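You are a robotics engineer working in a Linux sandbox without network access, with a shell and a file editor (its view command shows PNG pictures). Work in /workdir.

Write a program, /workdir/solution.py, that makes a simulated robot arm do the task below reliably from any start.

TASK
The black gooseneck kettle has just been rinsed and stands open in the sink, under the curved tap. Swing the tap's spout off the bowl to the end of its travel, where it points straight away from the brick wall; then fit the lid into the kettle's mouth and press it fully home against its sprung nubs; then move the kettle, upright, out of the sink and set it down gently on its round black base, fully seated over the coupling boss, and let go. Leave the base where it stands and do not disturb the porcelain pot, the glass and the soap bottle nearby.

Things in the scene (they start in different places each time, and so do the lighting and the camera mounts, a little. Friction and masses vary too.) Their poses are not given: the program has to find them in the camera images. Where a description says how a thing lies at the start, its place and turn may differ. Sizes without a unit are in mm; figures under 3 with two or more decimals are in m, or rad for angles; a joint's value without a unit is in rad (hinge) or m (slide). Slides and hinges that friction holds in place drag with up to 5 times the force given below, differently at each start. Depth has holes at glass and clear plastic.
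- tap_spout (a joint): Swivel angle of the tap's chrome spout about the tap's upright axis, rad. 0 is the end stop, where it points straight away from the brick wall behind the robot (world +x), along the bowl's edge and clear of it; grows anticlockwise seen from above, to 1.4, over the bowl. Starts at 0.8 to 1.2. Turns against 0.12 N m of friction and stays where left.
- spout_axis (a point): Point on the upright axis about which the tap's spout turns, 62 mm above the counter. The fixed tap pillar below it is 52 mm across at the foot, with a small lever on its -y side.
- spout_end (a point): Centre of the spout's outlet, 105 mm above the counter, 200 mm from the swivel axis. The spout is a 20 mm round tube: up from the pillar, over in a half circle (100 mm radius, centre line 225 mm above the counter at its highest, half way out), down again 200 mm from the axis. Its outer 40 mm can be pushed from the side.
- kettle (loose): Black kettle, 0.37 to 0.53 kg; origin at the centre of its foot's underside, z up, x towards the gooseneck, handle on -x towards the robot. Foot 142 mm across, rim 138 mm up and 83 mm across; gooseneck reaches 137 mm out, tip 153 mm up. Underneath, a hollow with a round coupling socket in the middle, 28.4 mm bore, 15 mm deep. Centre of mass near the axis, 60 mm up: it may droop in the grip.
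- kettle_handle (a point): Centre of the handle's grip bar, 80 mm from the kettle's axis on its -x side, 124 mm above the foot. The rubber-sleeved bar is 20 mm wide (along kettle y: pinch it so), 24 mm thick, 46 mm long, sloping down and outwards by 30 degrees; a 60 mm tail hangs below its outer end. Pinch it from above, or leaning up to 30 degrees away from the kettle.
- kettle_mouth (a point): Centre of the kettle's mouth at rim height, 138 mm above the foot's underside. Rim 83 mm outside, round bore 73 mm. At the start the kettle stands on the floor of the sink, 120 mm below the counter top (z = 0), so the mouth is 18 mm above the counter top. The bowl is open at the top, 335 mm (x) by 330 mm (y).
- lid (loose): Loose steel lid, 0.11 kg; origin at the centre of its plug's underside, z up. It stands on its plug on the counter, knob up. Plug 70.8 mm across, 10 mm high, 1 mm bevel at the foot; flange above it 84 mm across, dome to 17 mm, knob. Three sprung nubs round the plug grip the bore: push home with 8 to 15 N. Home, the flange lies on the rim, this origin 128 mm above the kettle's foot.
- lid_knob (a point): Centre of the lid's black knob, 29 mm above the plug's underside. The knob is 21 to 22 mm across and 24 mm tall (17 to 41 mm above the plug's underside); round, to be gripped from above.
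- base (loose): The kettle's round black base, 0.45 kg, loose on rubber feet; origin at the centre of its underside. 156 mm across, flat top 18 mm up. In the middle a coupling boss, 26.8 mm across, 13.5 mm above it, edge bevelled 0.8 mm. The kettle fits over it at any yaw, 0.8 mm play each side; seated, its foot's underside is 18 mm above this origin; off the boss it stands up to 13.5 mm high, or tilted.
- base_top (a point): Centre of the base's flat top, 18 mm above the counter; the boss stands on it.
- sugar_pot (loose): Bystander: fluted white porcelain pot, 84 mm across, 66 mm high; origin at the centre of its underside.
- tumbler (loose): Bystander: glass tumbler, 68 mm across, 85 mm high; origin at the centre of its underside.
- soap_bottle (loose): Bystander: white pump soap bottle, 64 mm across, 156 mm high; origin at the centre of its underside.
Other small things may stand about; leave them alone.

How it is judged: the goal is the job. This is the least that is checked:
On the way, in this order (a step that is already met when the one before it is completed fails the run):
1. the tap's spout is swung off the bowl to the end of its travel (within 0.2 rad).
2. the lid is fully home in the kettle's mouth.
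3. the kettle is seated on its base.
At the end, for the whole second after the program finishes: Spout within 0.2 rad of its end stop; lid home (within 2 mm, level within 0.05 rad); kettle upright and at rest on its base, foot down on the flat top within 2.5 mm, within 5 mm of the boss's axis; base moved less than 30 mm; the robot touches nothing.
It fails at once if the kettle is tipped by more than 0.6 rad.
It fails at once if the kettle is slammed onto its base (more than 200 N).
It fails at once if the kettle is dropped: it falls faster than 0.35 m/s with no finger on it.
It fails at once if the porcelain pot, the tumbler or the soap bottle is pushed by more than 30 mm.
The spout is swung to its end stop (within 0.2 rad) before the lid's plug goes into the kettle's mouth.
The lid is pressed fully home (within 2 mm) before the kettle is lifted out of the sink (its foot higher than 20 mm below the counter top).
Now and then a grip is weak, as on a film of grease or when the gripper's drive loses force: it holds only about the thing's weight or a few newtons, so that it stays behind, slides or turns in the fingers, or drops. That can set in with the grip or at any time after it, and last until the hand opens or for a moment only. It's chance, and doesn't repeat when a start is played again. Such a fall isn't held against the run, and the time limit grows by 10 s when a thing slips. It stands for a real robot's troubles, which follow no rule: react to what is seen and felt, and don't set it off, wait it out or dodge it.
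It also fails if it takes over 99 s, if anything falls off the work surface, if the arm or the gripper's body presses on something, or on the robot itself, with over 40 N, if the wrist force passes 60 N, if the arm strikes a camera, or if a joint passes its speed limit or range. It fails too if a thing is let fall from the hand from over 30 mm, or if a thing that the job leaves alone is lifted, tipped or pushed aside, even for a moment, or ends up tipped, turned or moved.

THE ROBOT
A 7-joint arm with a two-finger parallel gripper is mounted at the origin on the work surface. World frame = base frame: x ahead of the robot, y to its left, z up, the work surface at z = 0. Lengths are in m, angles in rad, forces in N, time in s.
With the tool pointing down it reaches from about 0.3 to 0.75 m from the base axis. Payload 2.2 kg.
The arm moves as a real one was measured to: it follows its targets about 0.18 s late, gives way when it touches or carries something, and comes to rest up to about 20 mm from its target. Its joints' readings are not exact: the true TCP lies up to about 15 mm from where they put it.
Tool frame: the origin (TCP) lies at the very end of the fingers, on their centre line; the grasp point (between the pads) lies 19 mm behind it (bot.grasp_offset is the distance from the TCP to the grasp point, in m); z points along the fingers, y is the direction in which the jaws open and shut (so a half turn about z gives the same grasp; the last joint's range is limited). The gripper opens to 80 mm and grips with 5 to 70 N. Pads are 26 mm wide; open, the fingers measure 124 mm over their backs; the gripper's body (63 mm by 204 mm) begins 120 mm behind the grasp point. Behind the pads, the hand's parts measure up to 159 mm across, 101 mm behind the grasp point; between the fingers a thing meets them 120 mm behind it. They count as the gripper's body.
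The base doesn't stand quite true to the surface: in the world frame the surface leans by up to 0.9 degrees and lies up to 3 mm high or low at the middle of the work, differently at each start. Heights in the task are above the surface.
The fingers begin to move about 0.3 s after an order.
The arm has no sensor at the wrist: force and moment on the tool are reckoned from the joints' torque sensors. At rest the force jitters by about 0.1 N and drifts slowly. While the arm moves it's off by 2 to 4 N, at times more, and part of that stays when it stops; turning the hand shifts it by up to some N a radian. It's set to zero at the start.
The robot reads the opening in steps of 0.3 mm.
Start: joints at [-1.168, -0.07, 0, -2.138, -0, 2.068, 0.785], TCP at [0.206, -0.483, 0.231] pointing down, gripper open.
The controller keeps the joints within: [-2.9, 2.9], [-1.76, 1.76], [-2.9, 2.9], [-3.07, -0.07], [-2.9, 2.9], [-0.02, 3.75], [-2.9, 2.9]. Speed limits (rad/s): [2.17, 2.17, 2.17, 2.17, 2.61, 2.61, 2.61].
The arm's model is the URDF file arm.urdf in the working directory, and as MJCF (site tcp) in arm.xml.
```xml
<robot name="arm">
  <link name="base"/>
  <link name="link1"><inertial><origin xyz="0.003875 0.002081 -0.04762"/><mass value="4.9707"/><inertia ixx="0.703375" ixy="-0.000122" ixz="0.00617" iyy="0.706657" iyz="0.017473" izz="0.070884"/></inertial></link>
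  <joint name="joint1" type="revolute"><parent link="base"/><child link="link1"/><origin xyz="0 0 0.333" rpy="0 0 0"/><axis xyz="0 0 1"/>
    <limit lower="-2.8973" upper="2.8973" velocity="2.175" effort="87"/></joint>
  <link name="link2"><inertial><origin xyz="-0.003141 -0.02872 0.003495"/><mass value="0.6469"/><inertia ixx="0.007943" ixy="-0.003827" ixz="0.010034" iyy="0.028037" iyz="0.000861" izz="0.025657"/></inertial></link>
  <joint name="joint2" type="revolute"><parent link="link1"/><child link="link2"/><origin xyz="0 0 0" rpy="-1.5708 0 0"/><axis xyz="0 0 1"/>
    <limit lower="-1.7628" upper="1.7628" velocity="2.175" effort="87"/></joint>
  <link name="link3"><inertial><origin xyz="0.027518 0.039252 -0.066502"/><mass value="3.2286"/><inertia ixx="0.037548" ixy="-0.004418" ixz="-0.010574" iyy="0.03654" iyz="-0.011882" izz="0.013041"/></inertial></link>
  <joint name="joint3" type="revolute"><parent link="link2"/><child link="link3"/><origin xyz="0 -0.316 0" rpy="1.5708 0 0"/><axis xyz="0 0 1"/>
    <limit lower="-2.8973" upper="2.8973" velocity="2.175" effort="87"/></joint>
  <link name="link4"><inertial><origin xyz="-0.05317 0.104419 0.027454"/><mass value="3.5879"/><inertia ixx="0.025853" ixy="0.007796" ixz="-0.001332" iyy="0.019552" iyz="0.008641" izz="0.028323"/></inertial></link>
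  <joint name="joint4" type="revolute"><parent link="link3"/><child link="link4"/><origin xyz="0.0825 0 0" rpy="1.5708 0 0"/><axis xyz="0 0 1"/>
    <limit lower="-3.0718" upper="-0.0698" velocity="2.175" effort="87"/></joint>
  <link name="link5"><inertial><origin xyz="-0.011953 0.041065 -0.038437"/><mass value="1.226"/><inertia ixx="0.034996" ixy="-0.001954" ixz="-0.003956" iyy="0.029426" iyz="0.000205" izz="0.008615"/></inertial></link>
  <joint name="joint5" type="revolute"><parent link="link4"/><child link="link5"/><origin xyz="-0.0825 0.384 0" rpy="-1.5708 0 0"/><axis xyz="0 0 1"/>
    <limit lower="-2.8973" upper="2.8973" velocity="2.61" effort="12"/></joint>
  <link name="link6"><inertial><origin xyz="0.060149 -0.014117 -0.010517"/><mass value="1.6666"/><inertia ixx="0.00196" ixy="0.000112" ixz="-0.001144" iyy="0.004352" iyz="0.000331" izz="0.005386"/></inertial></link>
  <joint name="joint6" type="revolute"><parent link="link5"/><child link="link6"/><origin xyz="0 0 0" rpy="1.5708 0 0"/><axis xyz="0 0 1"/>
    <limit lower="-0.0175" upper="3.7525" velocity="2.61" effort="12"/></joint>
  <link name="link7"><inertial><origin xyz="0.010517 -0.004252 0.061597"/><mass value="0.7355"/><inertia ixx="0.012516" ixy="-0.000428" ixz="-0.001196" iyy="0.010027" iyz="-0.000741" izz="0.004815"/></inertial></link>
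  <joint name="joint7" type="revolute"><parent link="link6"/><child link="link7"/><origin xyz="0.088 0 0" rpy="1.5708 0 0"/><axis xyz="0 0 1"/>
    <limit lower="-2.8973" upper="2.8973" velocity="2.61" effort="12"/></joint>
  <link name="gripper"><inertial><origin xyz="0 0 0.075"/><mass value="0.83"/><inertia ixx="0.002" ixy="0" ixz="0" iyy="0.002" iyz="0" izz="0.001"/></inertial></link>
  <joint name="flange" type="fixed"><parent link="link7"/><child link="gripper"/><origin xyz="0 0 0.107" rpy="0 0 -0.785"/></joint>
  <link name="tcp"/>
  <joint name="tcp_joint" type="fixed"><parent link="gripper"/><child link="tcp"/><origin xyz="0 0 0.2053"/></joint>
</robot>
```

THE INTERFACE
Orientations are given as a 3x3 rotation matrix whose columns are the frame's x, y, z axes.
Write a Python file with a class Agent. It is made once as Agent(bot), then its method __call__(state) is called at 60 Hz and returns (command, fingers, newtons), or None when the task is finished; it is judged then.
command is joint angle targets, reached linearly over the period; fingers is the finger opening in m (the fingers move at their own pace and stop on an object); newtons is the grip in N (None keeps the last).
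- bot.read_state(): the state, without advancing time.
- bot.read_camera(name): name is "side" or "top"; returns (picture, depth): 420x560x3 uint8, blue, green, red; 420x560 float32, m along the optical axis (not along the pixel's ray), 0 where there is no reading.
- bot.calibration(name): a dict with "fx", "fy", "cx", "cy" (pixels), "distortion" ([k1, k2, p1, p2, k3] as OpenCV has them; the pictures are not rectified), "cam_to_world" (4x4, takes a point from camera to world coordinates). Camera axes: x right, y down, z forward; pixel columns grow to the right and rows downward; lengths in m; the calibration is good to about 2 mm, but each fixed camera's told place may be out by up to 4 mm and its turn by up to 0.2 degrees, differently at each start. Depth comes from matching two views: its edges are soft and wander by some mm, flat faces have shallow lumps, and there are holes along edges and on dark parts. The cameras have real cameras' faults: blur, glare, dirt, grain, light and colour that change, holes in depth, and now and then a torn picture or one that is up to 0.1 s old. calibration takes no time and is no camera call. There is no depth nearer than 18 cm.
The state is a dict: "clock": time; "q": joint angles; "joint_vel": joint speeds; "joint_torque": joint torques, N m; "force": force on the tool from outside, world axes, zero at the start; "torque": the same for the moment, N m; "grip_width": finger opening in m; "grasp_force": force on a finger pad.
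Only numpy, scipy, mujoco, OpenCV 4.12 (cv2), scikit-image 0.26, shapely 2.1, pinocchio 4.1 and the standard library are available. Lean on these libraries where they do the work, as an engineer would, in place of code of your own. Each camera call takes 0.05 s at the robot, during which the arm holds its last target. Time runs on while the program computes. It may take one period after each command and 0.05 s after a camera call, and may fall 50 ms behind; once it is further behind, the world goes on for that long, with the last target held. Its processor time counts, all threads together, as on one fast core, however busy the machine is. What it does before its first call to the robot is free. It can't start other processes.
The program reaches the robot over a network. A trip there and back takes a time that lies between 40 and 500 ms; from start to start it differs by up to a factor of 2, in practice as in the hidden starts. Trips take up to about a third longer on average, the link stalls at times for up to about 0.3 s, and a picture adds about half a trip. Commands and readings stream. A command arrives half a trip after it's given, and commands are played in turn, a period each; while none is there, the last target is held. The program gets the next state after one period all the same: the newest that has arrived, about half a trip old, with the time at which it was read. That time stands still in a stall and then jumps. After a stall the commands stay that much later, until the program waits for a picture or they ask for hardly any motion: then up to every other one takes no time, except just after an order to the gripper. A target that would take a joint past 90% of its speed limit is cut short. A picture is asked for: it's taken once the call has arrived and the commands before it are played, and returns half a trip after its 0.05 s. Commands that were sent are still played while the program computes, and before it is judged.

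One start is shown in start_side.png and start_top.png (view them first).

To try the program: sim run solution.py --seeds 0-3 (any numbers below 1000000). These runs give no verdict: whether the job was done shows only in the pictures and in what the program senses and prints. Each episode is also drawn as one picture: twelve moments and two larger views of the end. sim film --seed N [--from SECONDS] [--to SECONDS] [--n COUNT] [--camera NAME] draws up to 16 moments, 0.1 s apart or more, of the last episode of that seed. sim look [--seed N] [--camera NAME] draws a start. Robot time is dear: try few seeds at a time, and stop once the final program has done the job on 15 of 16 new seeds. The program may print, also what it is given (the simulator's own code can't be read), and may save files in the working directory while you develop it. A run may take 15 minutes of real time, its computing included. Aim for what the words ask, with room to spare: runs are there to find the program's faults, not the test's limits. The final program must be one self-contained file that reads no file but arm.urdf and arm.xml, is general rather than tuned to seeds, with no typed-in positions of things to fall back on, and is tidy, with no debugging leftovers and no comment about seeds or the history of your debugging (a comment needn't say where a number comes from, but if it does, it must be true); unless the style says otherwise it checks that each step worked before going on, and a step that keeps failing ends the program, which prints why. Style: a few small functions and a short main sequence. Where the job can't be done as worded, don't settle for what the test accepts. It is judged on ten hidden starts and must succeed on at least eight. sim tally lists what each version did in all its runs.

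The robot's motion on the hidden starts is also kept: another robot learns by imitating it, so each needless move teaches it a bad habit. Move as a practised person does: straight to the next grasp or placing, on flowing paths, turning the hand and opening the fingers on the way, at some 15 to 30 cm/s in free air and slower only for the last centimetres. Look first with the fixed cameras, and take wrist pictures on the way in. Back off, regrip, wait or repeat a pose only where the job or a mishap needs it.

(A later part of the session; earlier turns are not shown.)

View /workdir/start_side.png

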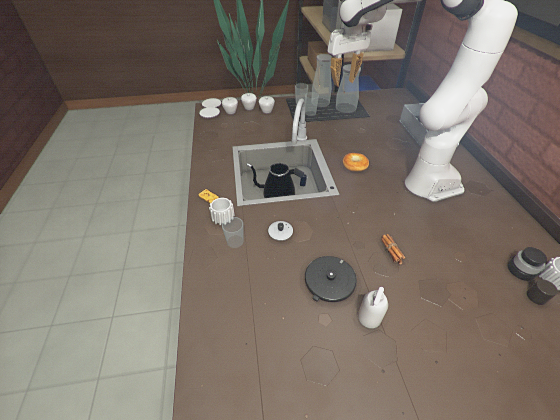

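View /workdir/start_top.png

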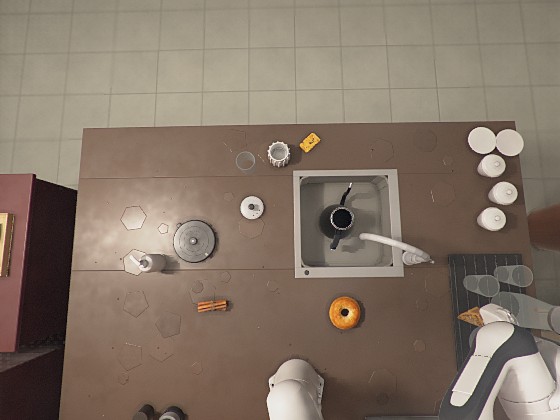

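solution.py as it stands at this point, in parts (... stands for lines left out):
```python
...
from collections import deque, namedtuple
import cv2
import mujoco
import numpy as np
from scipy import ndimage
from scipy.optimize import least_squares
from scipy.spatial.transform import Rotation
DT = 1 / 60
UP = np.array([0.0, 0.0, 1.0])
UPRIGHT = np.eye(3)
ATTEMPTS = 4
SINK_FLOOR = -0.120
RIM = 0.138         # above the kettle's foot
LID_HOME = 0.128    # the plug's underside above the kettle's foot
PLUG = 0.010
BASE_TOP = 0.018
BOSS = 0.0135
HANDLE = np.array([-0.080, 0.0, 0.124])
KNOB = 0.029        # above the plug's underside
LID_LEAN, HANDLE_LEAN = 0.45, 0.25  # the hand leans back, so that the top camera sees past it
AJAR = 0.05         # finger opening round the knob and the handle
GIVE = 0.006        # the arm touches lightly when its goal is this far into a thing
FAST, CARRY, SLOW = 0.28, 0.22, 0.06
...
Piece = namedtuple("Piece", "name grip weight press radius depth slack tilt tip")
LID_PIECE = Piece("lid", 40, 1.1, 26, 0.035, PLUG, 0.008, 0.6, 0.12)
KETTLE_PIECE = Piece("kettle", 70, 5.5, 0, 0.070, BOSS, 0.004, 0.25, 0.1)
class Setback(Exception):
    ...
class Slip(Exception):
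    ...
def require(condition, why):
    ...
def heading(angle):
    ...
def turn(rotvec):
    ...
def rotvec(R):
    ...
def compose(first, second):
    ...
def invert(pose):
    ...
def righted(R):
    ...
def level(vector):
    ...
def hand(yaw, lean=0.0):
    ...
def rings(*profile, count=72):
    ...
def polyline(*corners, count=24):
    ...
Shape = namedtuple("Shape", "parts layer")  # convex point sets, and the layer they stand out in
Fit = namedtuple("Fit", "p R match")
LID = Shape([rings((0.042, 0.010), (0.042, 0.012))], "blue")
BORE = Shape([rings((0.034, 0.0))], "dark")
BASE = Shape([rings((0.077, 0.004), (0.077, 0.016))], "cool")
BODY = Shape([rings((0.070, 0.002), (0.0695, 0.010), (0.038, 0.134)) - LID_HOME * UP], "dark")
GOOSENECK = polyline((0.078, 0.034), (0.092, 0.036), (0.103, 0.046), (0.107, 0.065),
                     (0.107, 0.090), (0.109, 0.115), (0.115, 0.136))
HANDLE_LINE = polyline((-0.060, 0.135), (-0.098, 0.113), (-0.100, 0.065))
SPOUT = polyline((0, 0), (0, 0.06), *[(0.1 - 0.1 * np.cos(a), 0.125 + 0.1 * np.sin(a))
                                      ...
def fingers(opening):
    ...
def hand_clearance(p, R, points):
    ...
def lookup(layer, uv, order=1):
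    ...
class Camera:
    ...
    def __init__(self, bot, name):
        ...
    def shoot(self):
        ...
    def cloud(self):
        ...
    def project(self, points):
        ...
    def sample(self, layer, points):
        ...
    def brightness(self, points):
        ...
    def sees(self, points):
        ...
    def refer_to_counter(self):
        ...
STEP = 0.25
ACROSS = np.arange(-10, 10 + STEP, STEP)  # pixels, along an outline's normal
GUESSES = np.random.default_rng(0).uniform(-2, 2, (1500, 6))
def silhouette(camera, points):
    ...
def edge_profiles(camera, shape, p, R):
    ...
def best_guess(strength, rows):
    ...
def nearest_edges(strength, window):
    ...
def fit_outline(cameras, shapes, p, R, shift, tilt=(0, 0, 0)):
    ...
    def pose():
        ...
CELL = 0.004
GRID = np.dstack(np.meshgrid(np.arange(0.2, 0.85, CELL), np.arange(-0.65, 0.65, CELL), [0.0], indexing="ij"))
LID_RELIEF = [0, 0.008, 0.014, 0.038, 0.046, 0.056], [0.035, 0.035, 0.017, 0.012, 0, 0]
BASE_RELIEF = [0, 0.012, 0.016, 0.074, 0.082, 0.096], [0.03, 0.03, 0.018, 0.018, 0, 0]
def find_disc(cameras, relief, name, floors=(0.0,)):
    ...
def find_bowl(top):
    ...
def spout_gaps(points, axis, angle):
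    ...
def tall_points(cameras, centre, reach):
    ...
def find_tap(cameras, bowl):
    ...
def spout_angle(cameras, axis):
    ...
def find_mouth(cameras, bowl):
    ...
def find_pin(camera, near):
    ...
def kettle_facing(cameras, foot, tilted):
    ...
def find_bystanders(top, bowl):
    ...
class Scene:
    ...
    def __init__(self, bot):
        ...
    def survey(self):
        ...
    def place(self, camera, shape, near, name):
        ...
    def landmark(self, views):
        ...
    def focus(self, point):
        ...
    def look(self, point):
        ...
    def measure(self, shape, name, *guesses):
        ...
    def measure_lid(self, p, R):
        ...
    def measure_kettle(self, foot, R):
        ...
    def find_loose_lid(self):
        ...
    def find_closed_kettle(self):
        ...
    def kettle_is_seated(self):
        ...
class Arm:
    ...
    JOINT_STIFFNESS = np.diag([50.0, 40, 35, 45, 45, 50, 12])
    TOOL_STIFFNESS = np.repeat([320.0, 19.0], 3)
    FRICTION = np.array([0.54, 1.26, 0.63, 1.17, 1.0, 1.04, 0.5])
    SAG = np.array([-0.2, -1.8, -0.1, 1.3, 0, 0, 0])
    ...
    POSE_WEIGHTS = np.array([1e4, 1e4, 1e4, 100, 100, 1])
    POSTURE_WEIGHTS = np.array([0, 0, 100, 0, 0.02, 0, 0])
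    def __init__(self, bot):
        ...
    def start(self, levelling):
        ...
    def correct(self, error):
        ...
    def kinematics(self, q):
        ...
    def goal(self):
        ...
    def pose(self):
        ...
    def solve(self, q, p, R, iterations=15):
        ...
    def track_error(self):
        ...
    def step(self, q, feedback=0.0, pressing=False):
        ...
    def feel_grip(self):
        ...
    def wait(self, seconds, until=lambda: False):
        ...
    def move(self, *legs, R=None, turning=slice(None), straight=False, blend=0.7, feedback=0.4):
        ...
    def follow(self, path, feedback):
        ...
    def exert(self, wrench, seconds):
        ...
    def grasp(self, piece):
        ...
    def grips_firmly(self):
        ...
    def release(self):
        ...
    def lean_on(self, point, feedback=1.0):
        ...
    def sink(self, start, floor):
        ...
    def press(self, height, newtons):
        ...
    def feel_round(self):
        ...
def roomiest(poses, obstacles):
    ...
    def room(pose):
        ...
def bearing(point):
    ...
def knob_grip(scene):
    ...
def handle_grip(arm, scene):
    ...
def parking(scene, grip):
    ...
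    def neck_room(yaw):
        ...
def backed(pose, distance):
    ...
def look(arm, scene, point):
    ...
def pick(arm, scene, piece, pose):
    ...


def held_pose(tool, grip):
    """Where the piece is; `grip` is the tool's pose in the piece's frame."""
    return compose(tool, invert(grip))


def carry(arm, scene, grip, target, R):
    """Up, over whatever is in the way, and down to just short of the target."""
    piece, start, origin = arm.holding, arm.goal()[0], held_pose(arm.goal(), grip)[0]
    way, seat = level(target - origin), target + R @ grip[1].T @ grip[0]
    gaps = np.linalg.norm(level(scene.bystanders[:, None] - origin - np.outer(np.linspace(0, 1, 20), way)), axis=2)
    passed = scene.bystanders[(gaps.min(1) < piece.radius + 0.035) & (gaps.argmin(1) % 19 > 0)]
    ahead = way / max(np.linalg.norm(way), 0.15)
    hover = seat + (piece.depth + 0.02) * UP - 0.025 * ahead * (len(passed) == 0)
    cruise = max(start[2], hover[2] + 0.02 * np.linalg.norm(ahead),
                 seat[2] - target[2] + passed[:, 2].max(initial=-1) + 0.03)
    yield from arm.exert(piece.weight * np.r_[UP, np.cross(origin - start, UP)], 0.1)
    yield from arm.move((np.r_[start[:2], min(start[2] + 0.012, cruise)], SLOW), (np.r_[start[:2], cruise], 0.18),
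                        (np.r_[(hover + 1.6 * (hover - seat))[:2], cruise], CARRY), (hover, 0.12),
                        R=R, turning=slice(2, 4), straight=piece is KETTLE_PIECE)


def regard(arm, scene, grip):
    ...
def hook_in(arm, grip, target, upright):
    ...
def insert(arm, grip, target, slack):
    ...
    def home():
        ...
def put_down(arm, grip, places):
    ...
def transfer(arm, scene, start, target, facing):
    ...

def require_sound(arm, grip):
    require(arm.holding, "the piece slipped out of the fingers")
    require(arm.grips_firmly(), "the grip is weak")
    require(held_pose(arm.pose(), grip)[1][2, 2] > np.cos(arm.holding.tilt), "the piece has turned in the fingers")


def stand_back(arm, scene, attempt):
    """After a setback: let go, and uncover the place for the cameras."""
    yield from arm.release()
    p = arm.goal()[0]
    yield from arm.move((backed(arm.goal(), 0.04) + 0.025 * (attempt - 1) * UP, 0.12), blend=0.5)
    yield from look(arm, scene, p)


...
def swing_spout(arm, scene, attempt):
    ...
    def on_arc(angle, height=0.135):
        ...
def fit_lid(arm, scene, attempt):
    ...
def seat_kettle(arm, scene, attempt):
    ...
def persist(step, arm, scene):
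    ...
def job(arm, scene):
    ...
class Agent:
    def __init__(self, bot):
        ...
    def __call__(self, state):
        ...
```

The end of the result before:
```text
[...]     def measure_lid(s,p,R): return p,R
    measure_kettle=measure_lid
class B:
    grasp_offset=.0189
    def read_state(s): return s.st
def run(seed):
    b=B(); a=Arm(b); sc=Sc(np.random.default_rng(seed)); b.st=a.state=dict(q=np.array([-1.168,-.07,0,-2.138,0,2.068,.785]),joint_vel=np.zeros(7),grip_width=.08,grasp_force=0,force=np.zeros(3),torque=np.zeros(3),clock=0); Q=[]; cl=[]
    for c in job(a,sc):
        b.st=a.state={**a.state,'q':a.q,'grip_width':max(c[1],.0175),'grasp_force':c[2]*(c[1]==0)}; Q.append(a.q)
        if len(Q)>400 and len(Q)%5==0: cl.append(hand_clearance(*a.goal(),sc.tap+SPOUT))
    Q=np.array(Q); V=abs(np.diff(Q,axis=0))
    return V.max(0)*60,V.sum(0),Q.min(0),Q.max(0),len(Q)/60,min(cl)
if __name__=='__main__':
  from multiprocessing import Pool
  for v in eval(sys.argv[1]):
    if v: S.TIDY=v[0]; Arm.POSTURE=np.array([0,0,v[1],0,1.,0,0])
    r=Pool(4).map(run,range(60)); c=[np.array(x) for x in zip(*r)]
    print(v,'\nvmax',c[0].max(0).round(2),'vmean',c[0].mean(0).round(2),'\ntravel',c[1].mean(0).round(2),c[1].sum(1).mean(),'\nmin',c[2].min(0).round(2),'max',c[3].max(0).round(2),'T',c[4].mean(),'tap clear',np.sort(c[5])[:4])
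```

```bash
cd /workdir && cp solution.py dev/v20_backup.py && python - <<'EOF'
s=open('solution.py').read()
a=s.index('def carry('); b=s.index('def stand_back(')
new='''def carry(arm, scene, piece, grip, target, R):
    """Up, over whatever is in the way, and down to just short of the target."""
    start, origin = arm.goal()[0], held_pose(arm.goal(), grip)[0]
    way, seat = level(target - origin), target + R @ grip[1].T @ grip[0]
    gaps = np.linalg.norm(level(scene.bystanders[:, None] - origin - np.outer(np.linspace(0, 1, 20), way)), axis=2)
    passed = scene.bystanders[(gaps.min(1) < piece.radius + 0.035) & (gaps.argmin(1) % 19 > 0)]
    ahead = way / max(np.linalg.norm(way), 0.15)
    hover = seat + (piece.depth + 0.02) * UP - 0.025 * ahead * (len(passed) == 0)
    cruise = max(start[2], hover[2] + 0.02 * np.linalg.norm(ahead),
                 seat[2] - target[2] + passed[:, 2].max(initial=-1) + 0.03)
    yield from arm.exert(piece.weight * np.r_[UP, np.cross(origin - start, UP)], 0.1)
    yield from arm.move((np.r_[start[:2], min(start[2] + 0.012, cruise)], SLOW), (np.r_[start[:2], cruise], 0.18),
                        (np.r_[(hover + 1.6 * (hover - seat))[:2], cruise], CARRY), (hover, 0.12),
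                        R=R, turning=slice(2, 4), straight=piece is KETTLE_PIECE)


def regard(arm, scene, piece, grip):
    """See how the piece lies in the hand; returns the grip as it is now."""
    arm.slipped = False
    yield from look(arm, scene, arm.goal()[0])
    require(arm.holding, f"the {piece.name} slipped out of the fingers")
    measure = scene.measure_kettle if piece is KETTLE_PIECE else scene.measure_lid
    was = held_pose(arm.pose(), grip)
    now = measure(*was)
    print('held err', 1e3 * (now[0] - was[0]), rotvec(now[1] @ was[1].T))
    return compose(invert(now), arm.pose())


def require_sound(arm, piece, grip):
    require(arm.grips_firmly(), f"the grip on the {piece.name} is weak")
    require(held_pose(arm.pose(), grip)[1][2, 2] > np.cos(piece.tilt), f"the {piece.name} has turned in the fingers")


def hook_lid_in(arm, grip, target, upright):
    """Tip the lid and dip its far edge into the mouth, then slide it against that side and level it."""
    far = heading(bearing(target))
    mouth, tipped = target + PLUG * UP, turn(0.12 * np.cross(UP, far)) @ upright
    dip, R = compose((mouth - 0.003 * far, tipped), grip)
    yield from arm.move((dip + 0.011 * UP, SLOW), (dip - 0.002 * UP, 0.025),
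                        R=R, turning=slice(1), blend=0.5, feedback=1.0)
    inside, R = compose((mouth + 0.0005 * far - 0.005 * UP, upright), grip)
    yield from arm.move((dip + 0.0035 * far - 0.003 * UP, 0.02), (inside, 0.008),
                        R=R, turning=slice(1, 2), blend=0.3, feedback=0)


def poise_kettle(arm, grip, target, upright):
    """Bring the kettle upright to just over the boss."""
    top, R = compose((target + BOSS * UP, upright), grip)
    yield from arm.move((top + 0.011 * UP, SLOW), (top + 0.004 * UP, 0.03),
                        R=R, turning=slice(1), blend=0.5, feedback=1.0)


def insert(arm, piece, grip, target, slack):
    """Lower the piece into its seat, feeling for it if need be; returns the tool's height when it is home."""
    upright = righted(held_pose(arm.pose(), grip)[1])
    home = compose((target, upright), grip)[0][2]
    yield from (poise_kettle if piece is KETTLE_PIECE else hook_lid_in)(arm, grip, target, upright)
    if not (yield from arm.sink(arm.goal()[0], home + slack)) and (yield from arm.feel_round()):
        yield from arm.sink(arm.pose()[0] - GIVE / 2 * UP, home + slack)
    if arm.slipped and arm.pose()[0][2] > home + slack:
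        raise Slip
    return home


def press_home(arm, piece, height):
    """Returns whether the tool came down to the height and met the pressing force there."""
    def home():
        return arm.pose()[0][2] < height + 0.004 and arm.state["force"][2] > 0.75 * piece.press + unloaded

    yield from arm.press(height - 0.001, piece.press)
    yield from arm.wait(0.2)
    yield from arm.wait(0.6, until=home)
    return home()


def put_down(arm, piece, grip, places):
    """Stand the piece on the nearer place: its lowest edge first, then upright in a loosened grip."""
    arm.holding, arm.slipped = False, False
    p = arm.goal()[0]
    origin, tilted = held_pose(arm.goal(), grip)
    place = min(places, key=lambda place: np.linalg.norm(place - origin))
    righting = righted(tilted) @ tilted.T
    edge = piece.radius * heading(bearing(tilted[:, 2]))
    standing = place + righting @ (p - origin)
    touching = place + edge + p - (origin + righting.T @ edge)
    far = np.linalg.norm(level(standing - p)) > 0.1
    height = max(p[2], touching[2] + far * (max(-place[2], 0) + 0.03))
    yield from arm.move((np.r_[p[:2], height], 0.15), (np.r_[touching[:2], height], CARRY),
                        (np.r_[touching[:2], min(height, touching[2] + 0.02)], 0.15), (touching, SLOW),
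                        straight=True, blend=0.4)
    if np.linalg.norm(standing - touching) > 0.005:
        arm.grip = 12
        yield from arm.move((standing, 0.08), blend=0.4)


'''
EOF
sed -n 1,60p dev/ev.py; ls dev/data | tail -50; tail -30 dev/runs.txt
```

```text
from show import *
for n in sys.argv[1:]:
    d=get(n); t,P,G,RR,F,M,W=traces(d); c=np.array([l[2][1:] for l in d['log']])
    firm=False; last=-99
    for i in range(len(t)):
        if c[i,0]>0: firm=False
        elif W[i,1]>.97*c[i,1] and W[i,0]>10: firm=True
        if firm and W[i,1]<.95*c[i,1] and i>last+90:
            last=i; k=np.arange(i-2,min(i+46,len(t)),2); print(n,'t',round(t[i],2),'grip',c[i,1],'p',P[i]); print('  F',W[k,1].round(0).astype(int).tolist()); print('  w',W[k,0].round(1).tolist()); print('  z',(1e3*P[k,2]).round(0).astype(int).tolist())
e1_1799217650_5938.pkl
e1_1799217651_5939.pkl
g_1799217199.773_975.pkl
g_1799217199.964_976.pkl
g_1799217244.145_1623.pkl
g_1799217246.136_1620.pkl
g_1799217246.620_1622.pkl
g_1799217247.799_1619.pkl
g_1799217261.020_2911.pkl
g_1799217268.959_2964.pkl
g_1799217269.859_2967.pkl
g_1799217274.759_2970.pkl
g_1799217282.798_3649.pkl
g_1799217288.045_4310.pkl
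g_1799217289.459_4279.pkl
g_1799217294.251_4517.pkl
r_1799218583_10045.pkl
r_1799218590_10044.pkl
r_1799219354_12948.pkl
r_1799219355_12945.pkl
r_1799219356_12947.pkl
r_1799219358_12944.pkl
r_1799219677_18919.pkl
r_1799219677_18922.pkl
r_1799219682_18921.pkl
r_1799219708_18920.pkl
r_1799219776_22964.pkl
r_1799219787_22961.pkl
r_1799219831_22969.pkl
r_1799219911_26493.pkl
r_1799219940_26733.pkl
r_1799220051_24312.pkl
r_1799220086_30149.pkl
r_1799220095_28420.pkl
r_1799220880_8129.pkl
r_1799220928_8128.pkl
r_1799221254_11354.pkl
r_1799221324_11352.pkl
r_1799221527_14356.pkl
r_1799221533_14361.pkl
r_1799221538_14353.pkl
r_1799221571_14357.pkl
r_1799221700_18185.pkl
r_1799221718_18029.pkl
r_1799221719_18315.pkl
r_1799221749_19176.pkl
r_1799222181_28309.pkl
r_1799222202_28310.pkl
    [25.7] held err [-16.222  -2.789 -10.089] [-0.01  0.13  0.  ]
    [28.8] pressed [ 0.47   0.072 -0.42 ] 7.165
    [30.8] final [ 0.697 -0.959  0.153] 0.772
    [30.8] Done: spout at its stop, lid home, kettle seated.
    log 1799221719_18315
seed 24: ran (38.73 s, 0.39 s of it while the program computed)
  peaks (forces smoothed over 0.04 s; joint_speed as a share of its limit): {'wrist_N': 25.36, 'joint_speed': 0.48}
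  printed:
    [0.0] disc base 5.502
    [0.0] disc lid 6.326
    [8.5] spout 0.02
    [13.8] held err [-0.439  3.413 -2.632] [-0.004 -0.001  0.   ]
    [20.8] searched 4.65
    [21.7] pressed [-0.87  -1.648 -1.856] 24.574
    [24.5] lid home [ 0.037 -0.158 -1.311] [0.002 0.003 1.   ]
    [31.4] held err [-5.789  0.597 -3.367] [0.014 0.02  0.   ]
    [34.3] searched 0.7
    [35.1] pressed [-0.447  0.675 -0.542] 7.659
    [37.1] final [-0.816 -0.535 -0.284] 0.764
    [37.1] Done: spout at its stop, lid home, kettle seated.
    log 1799221749_19176
seed 17 drawn, picture: /workdir/pics/film_46_17.png
seed 18 drawn, picture: /workdir/pics/film_46_18.png
seed 19 drawn, picture: /workdir/pics/film_46_19.png
seed 20 drawn, picture: /workdir/pics/film_46_20.png
seed 21 drawn, picture: /workdir/pics/film_46_21.png
seed 22 drawn, picture: /workdir/pics/film_46_22.png
seed 23 drawn, picture: /workdir/pics/film_46_23.png
seed 24 drawn, picture: /workdir/pics/film_46_24.png
8 run
```

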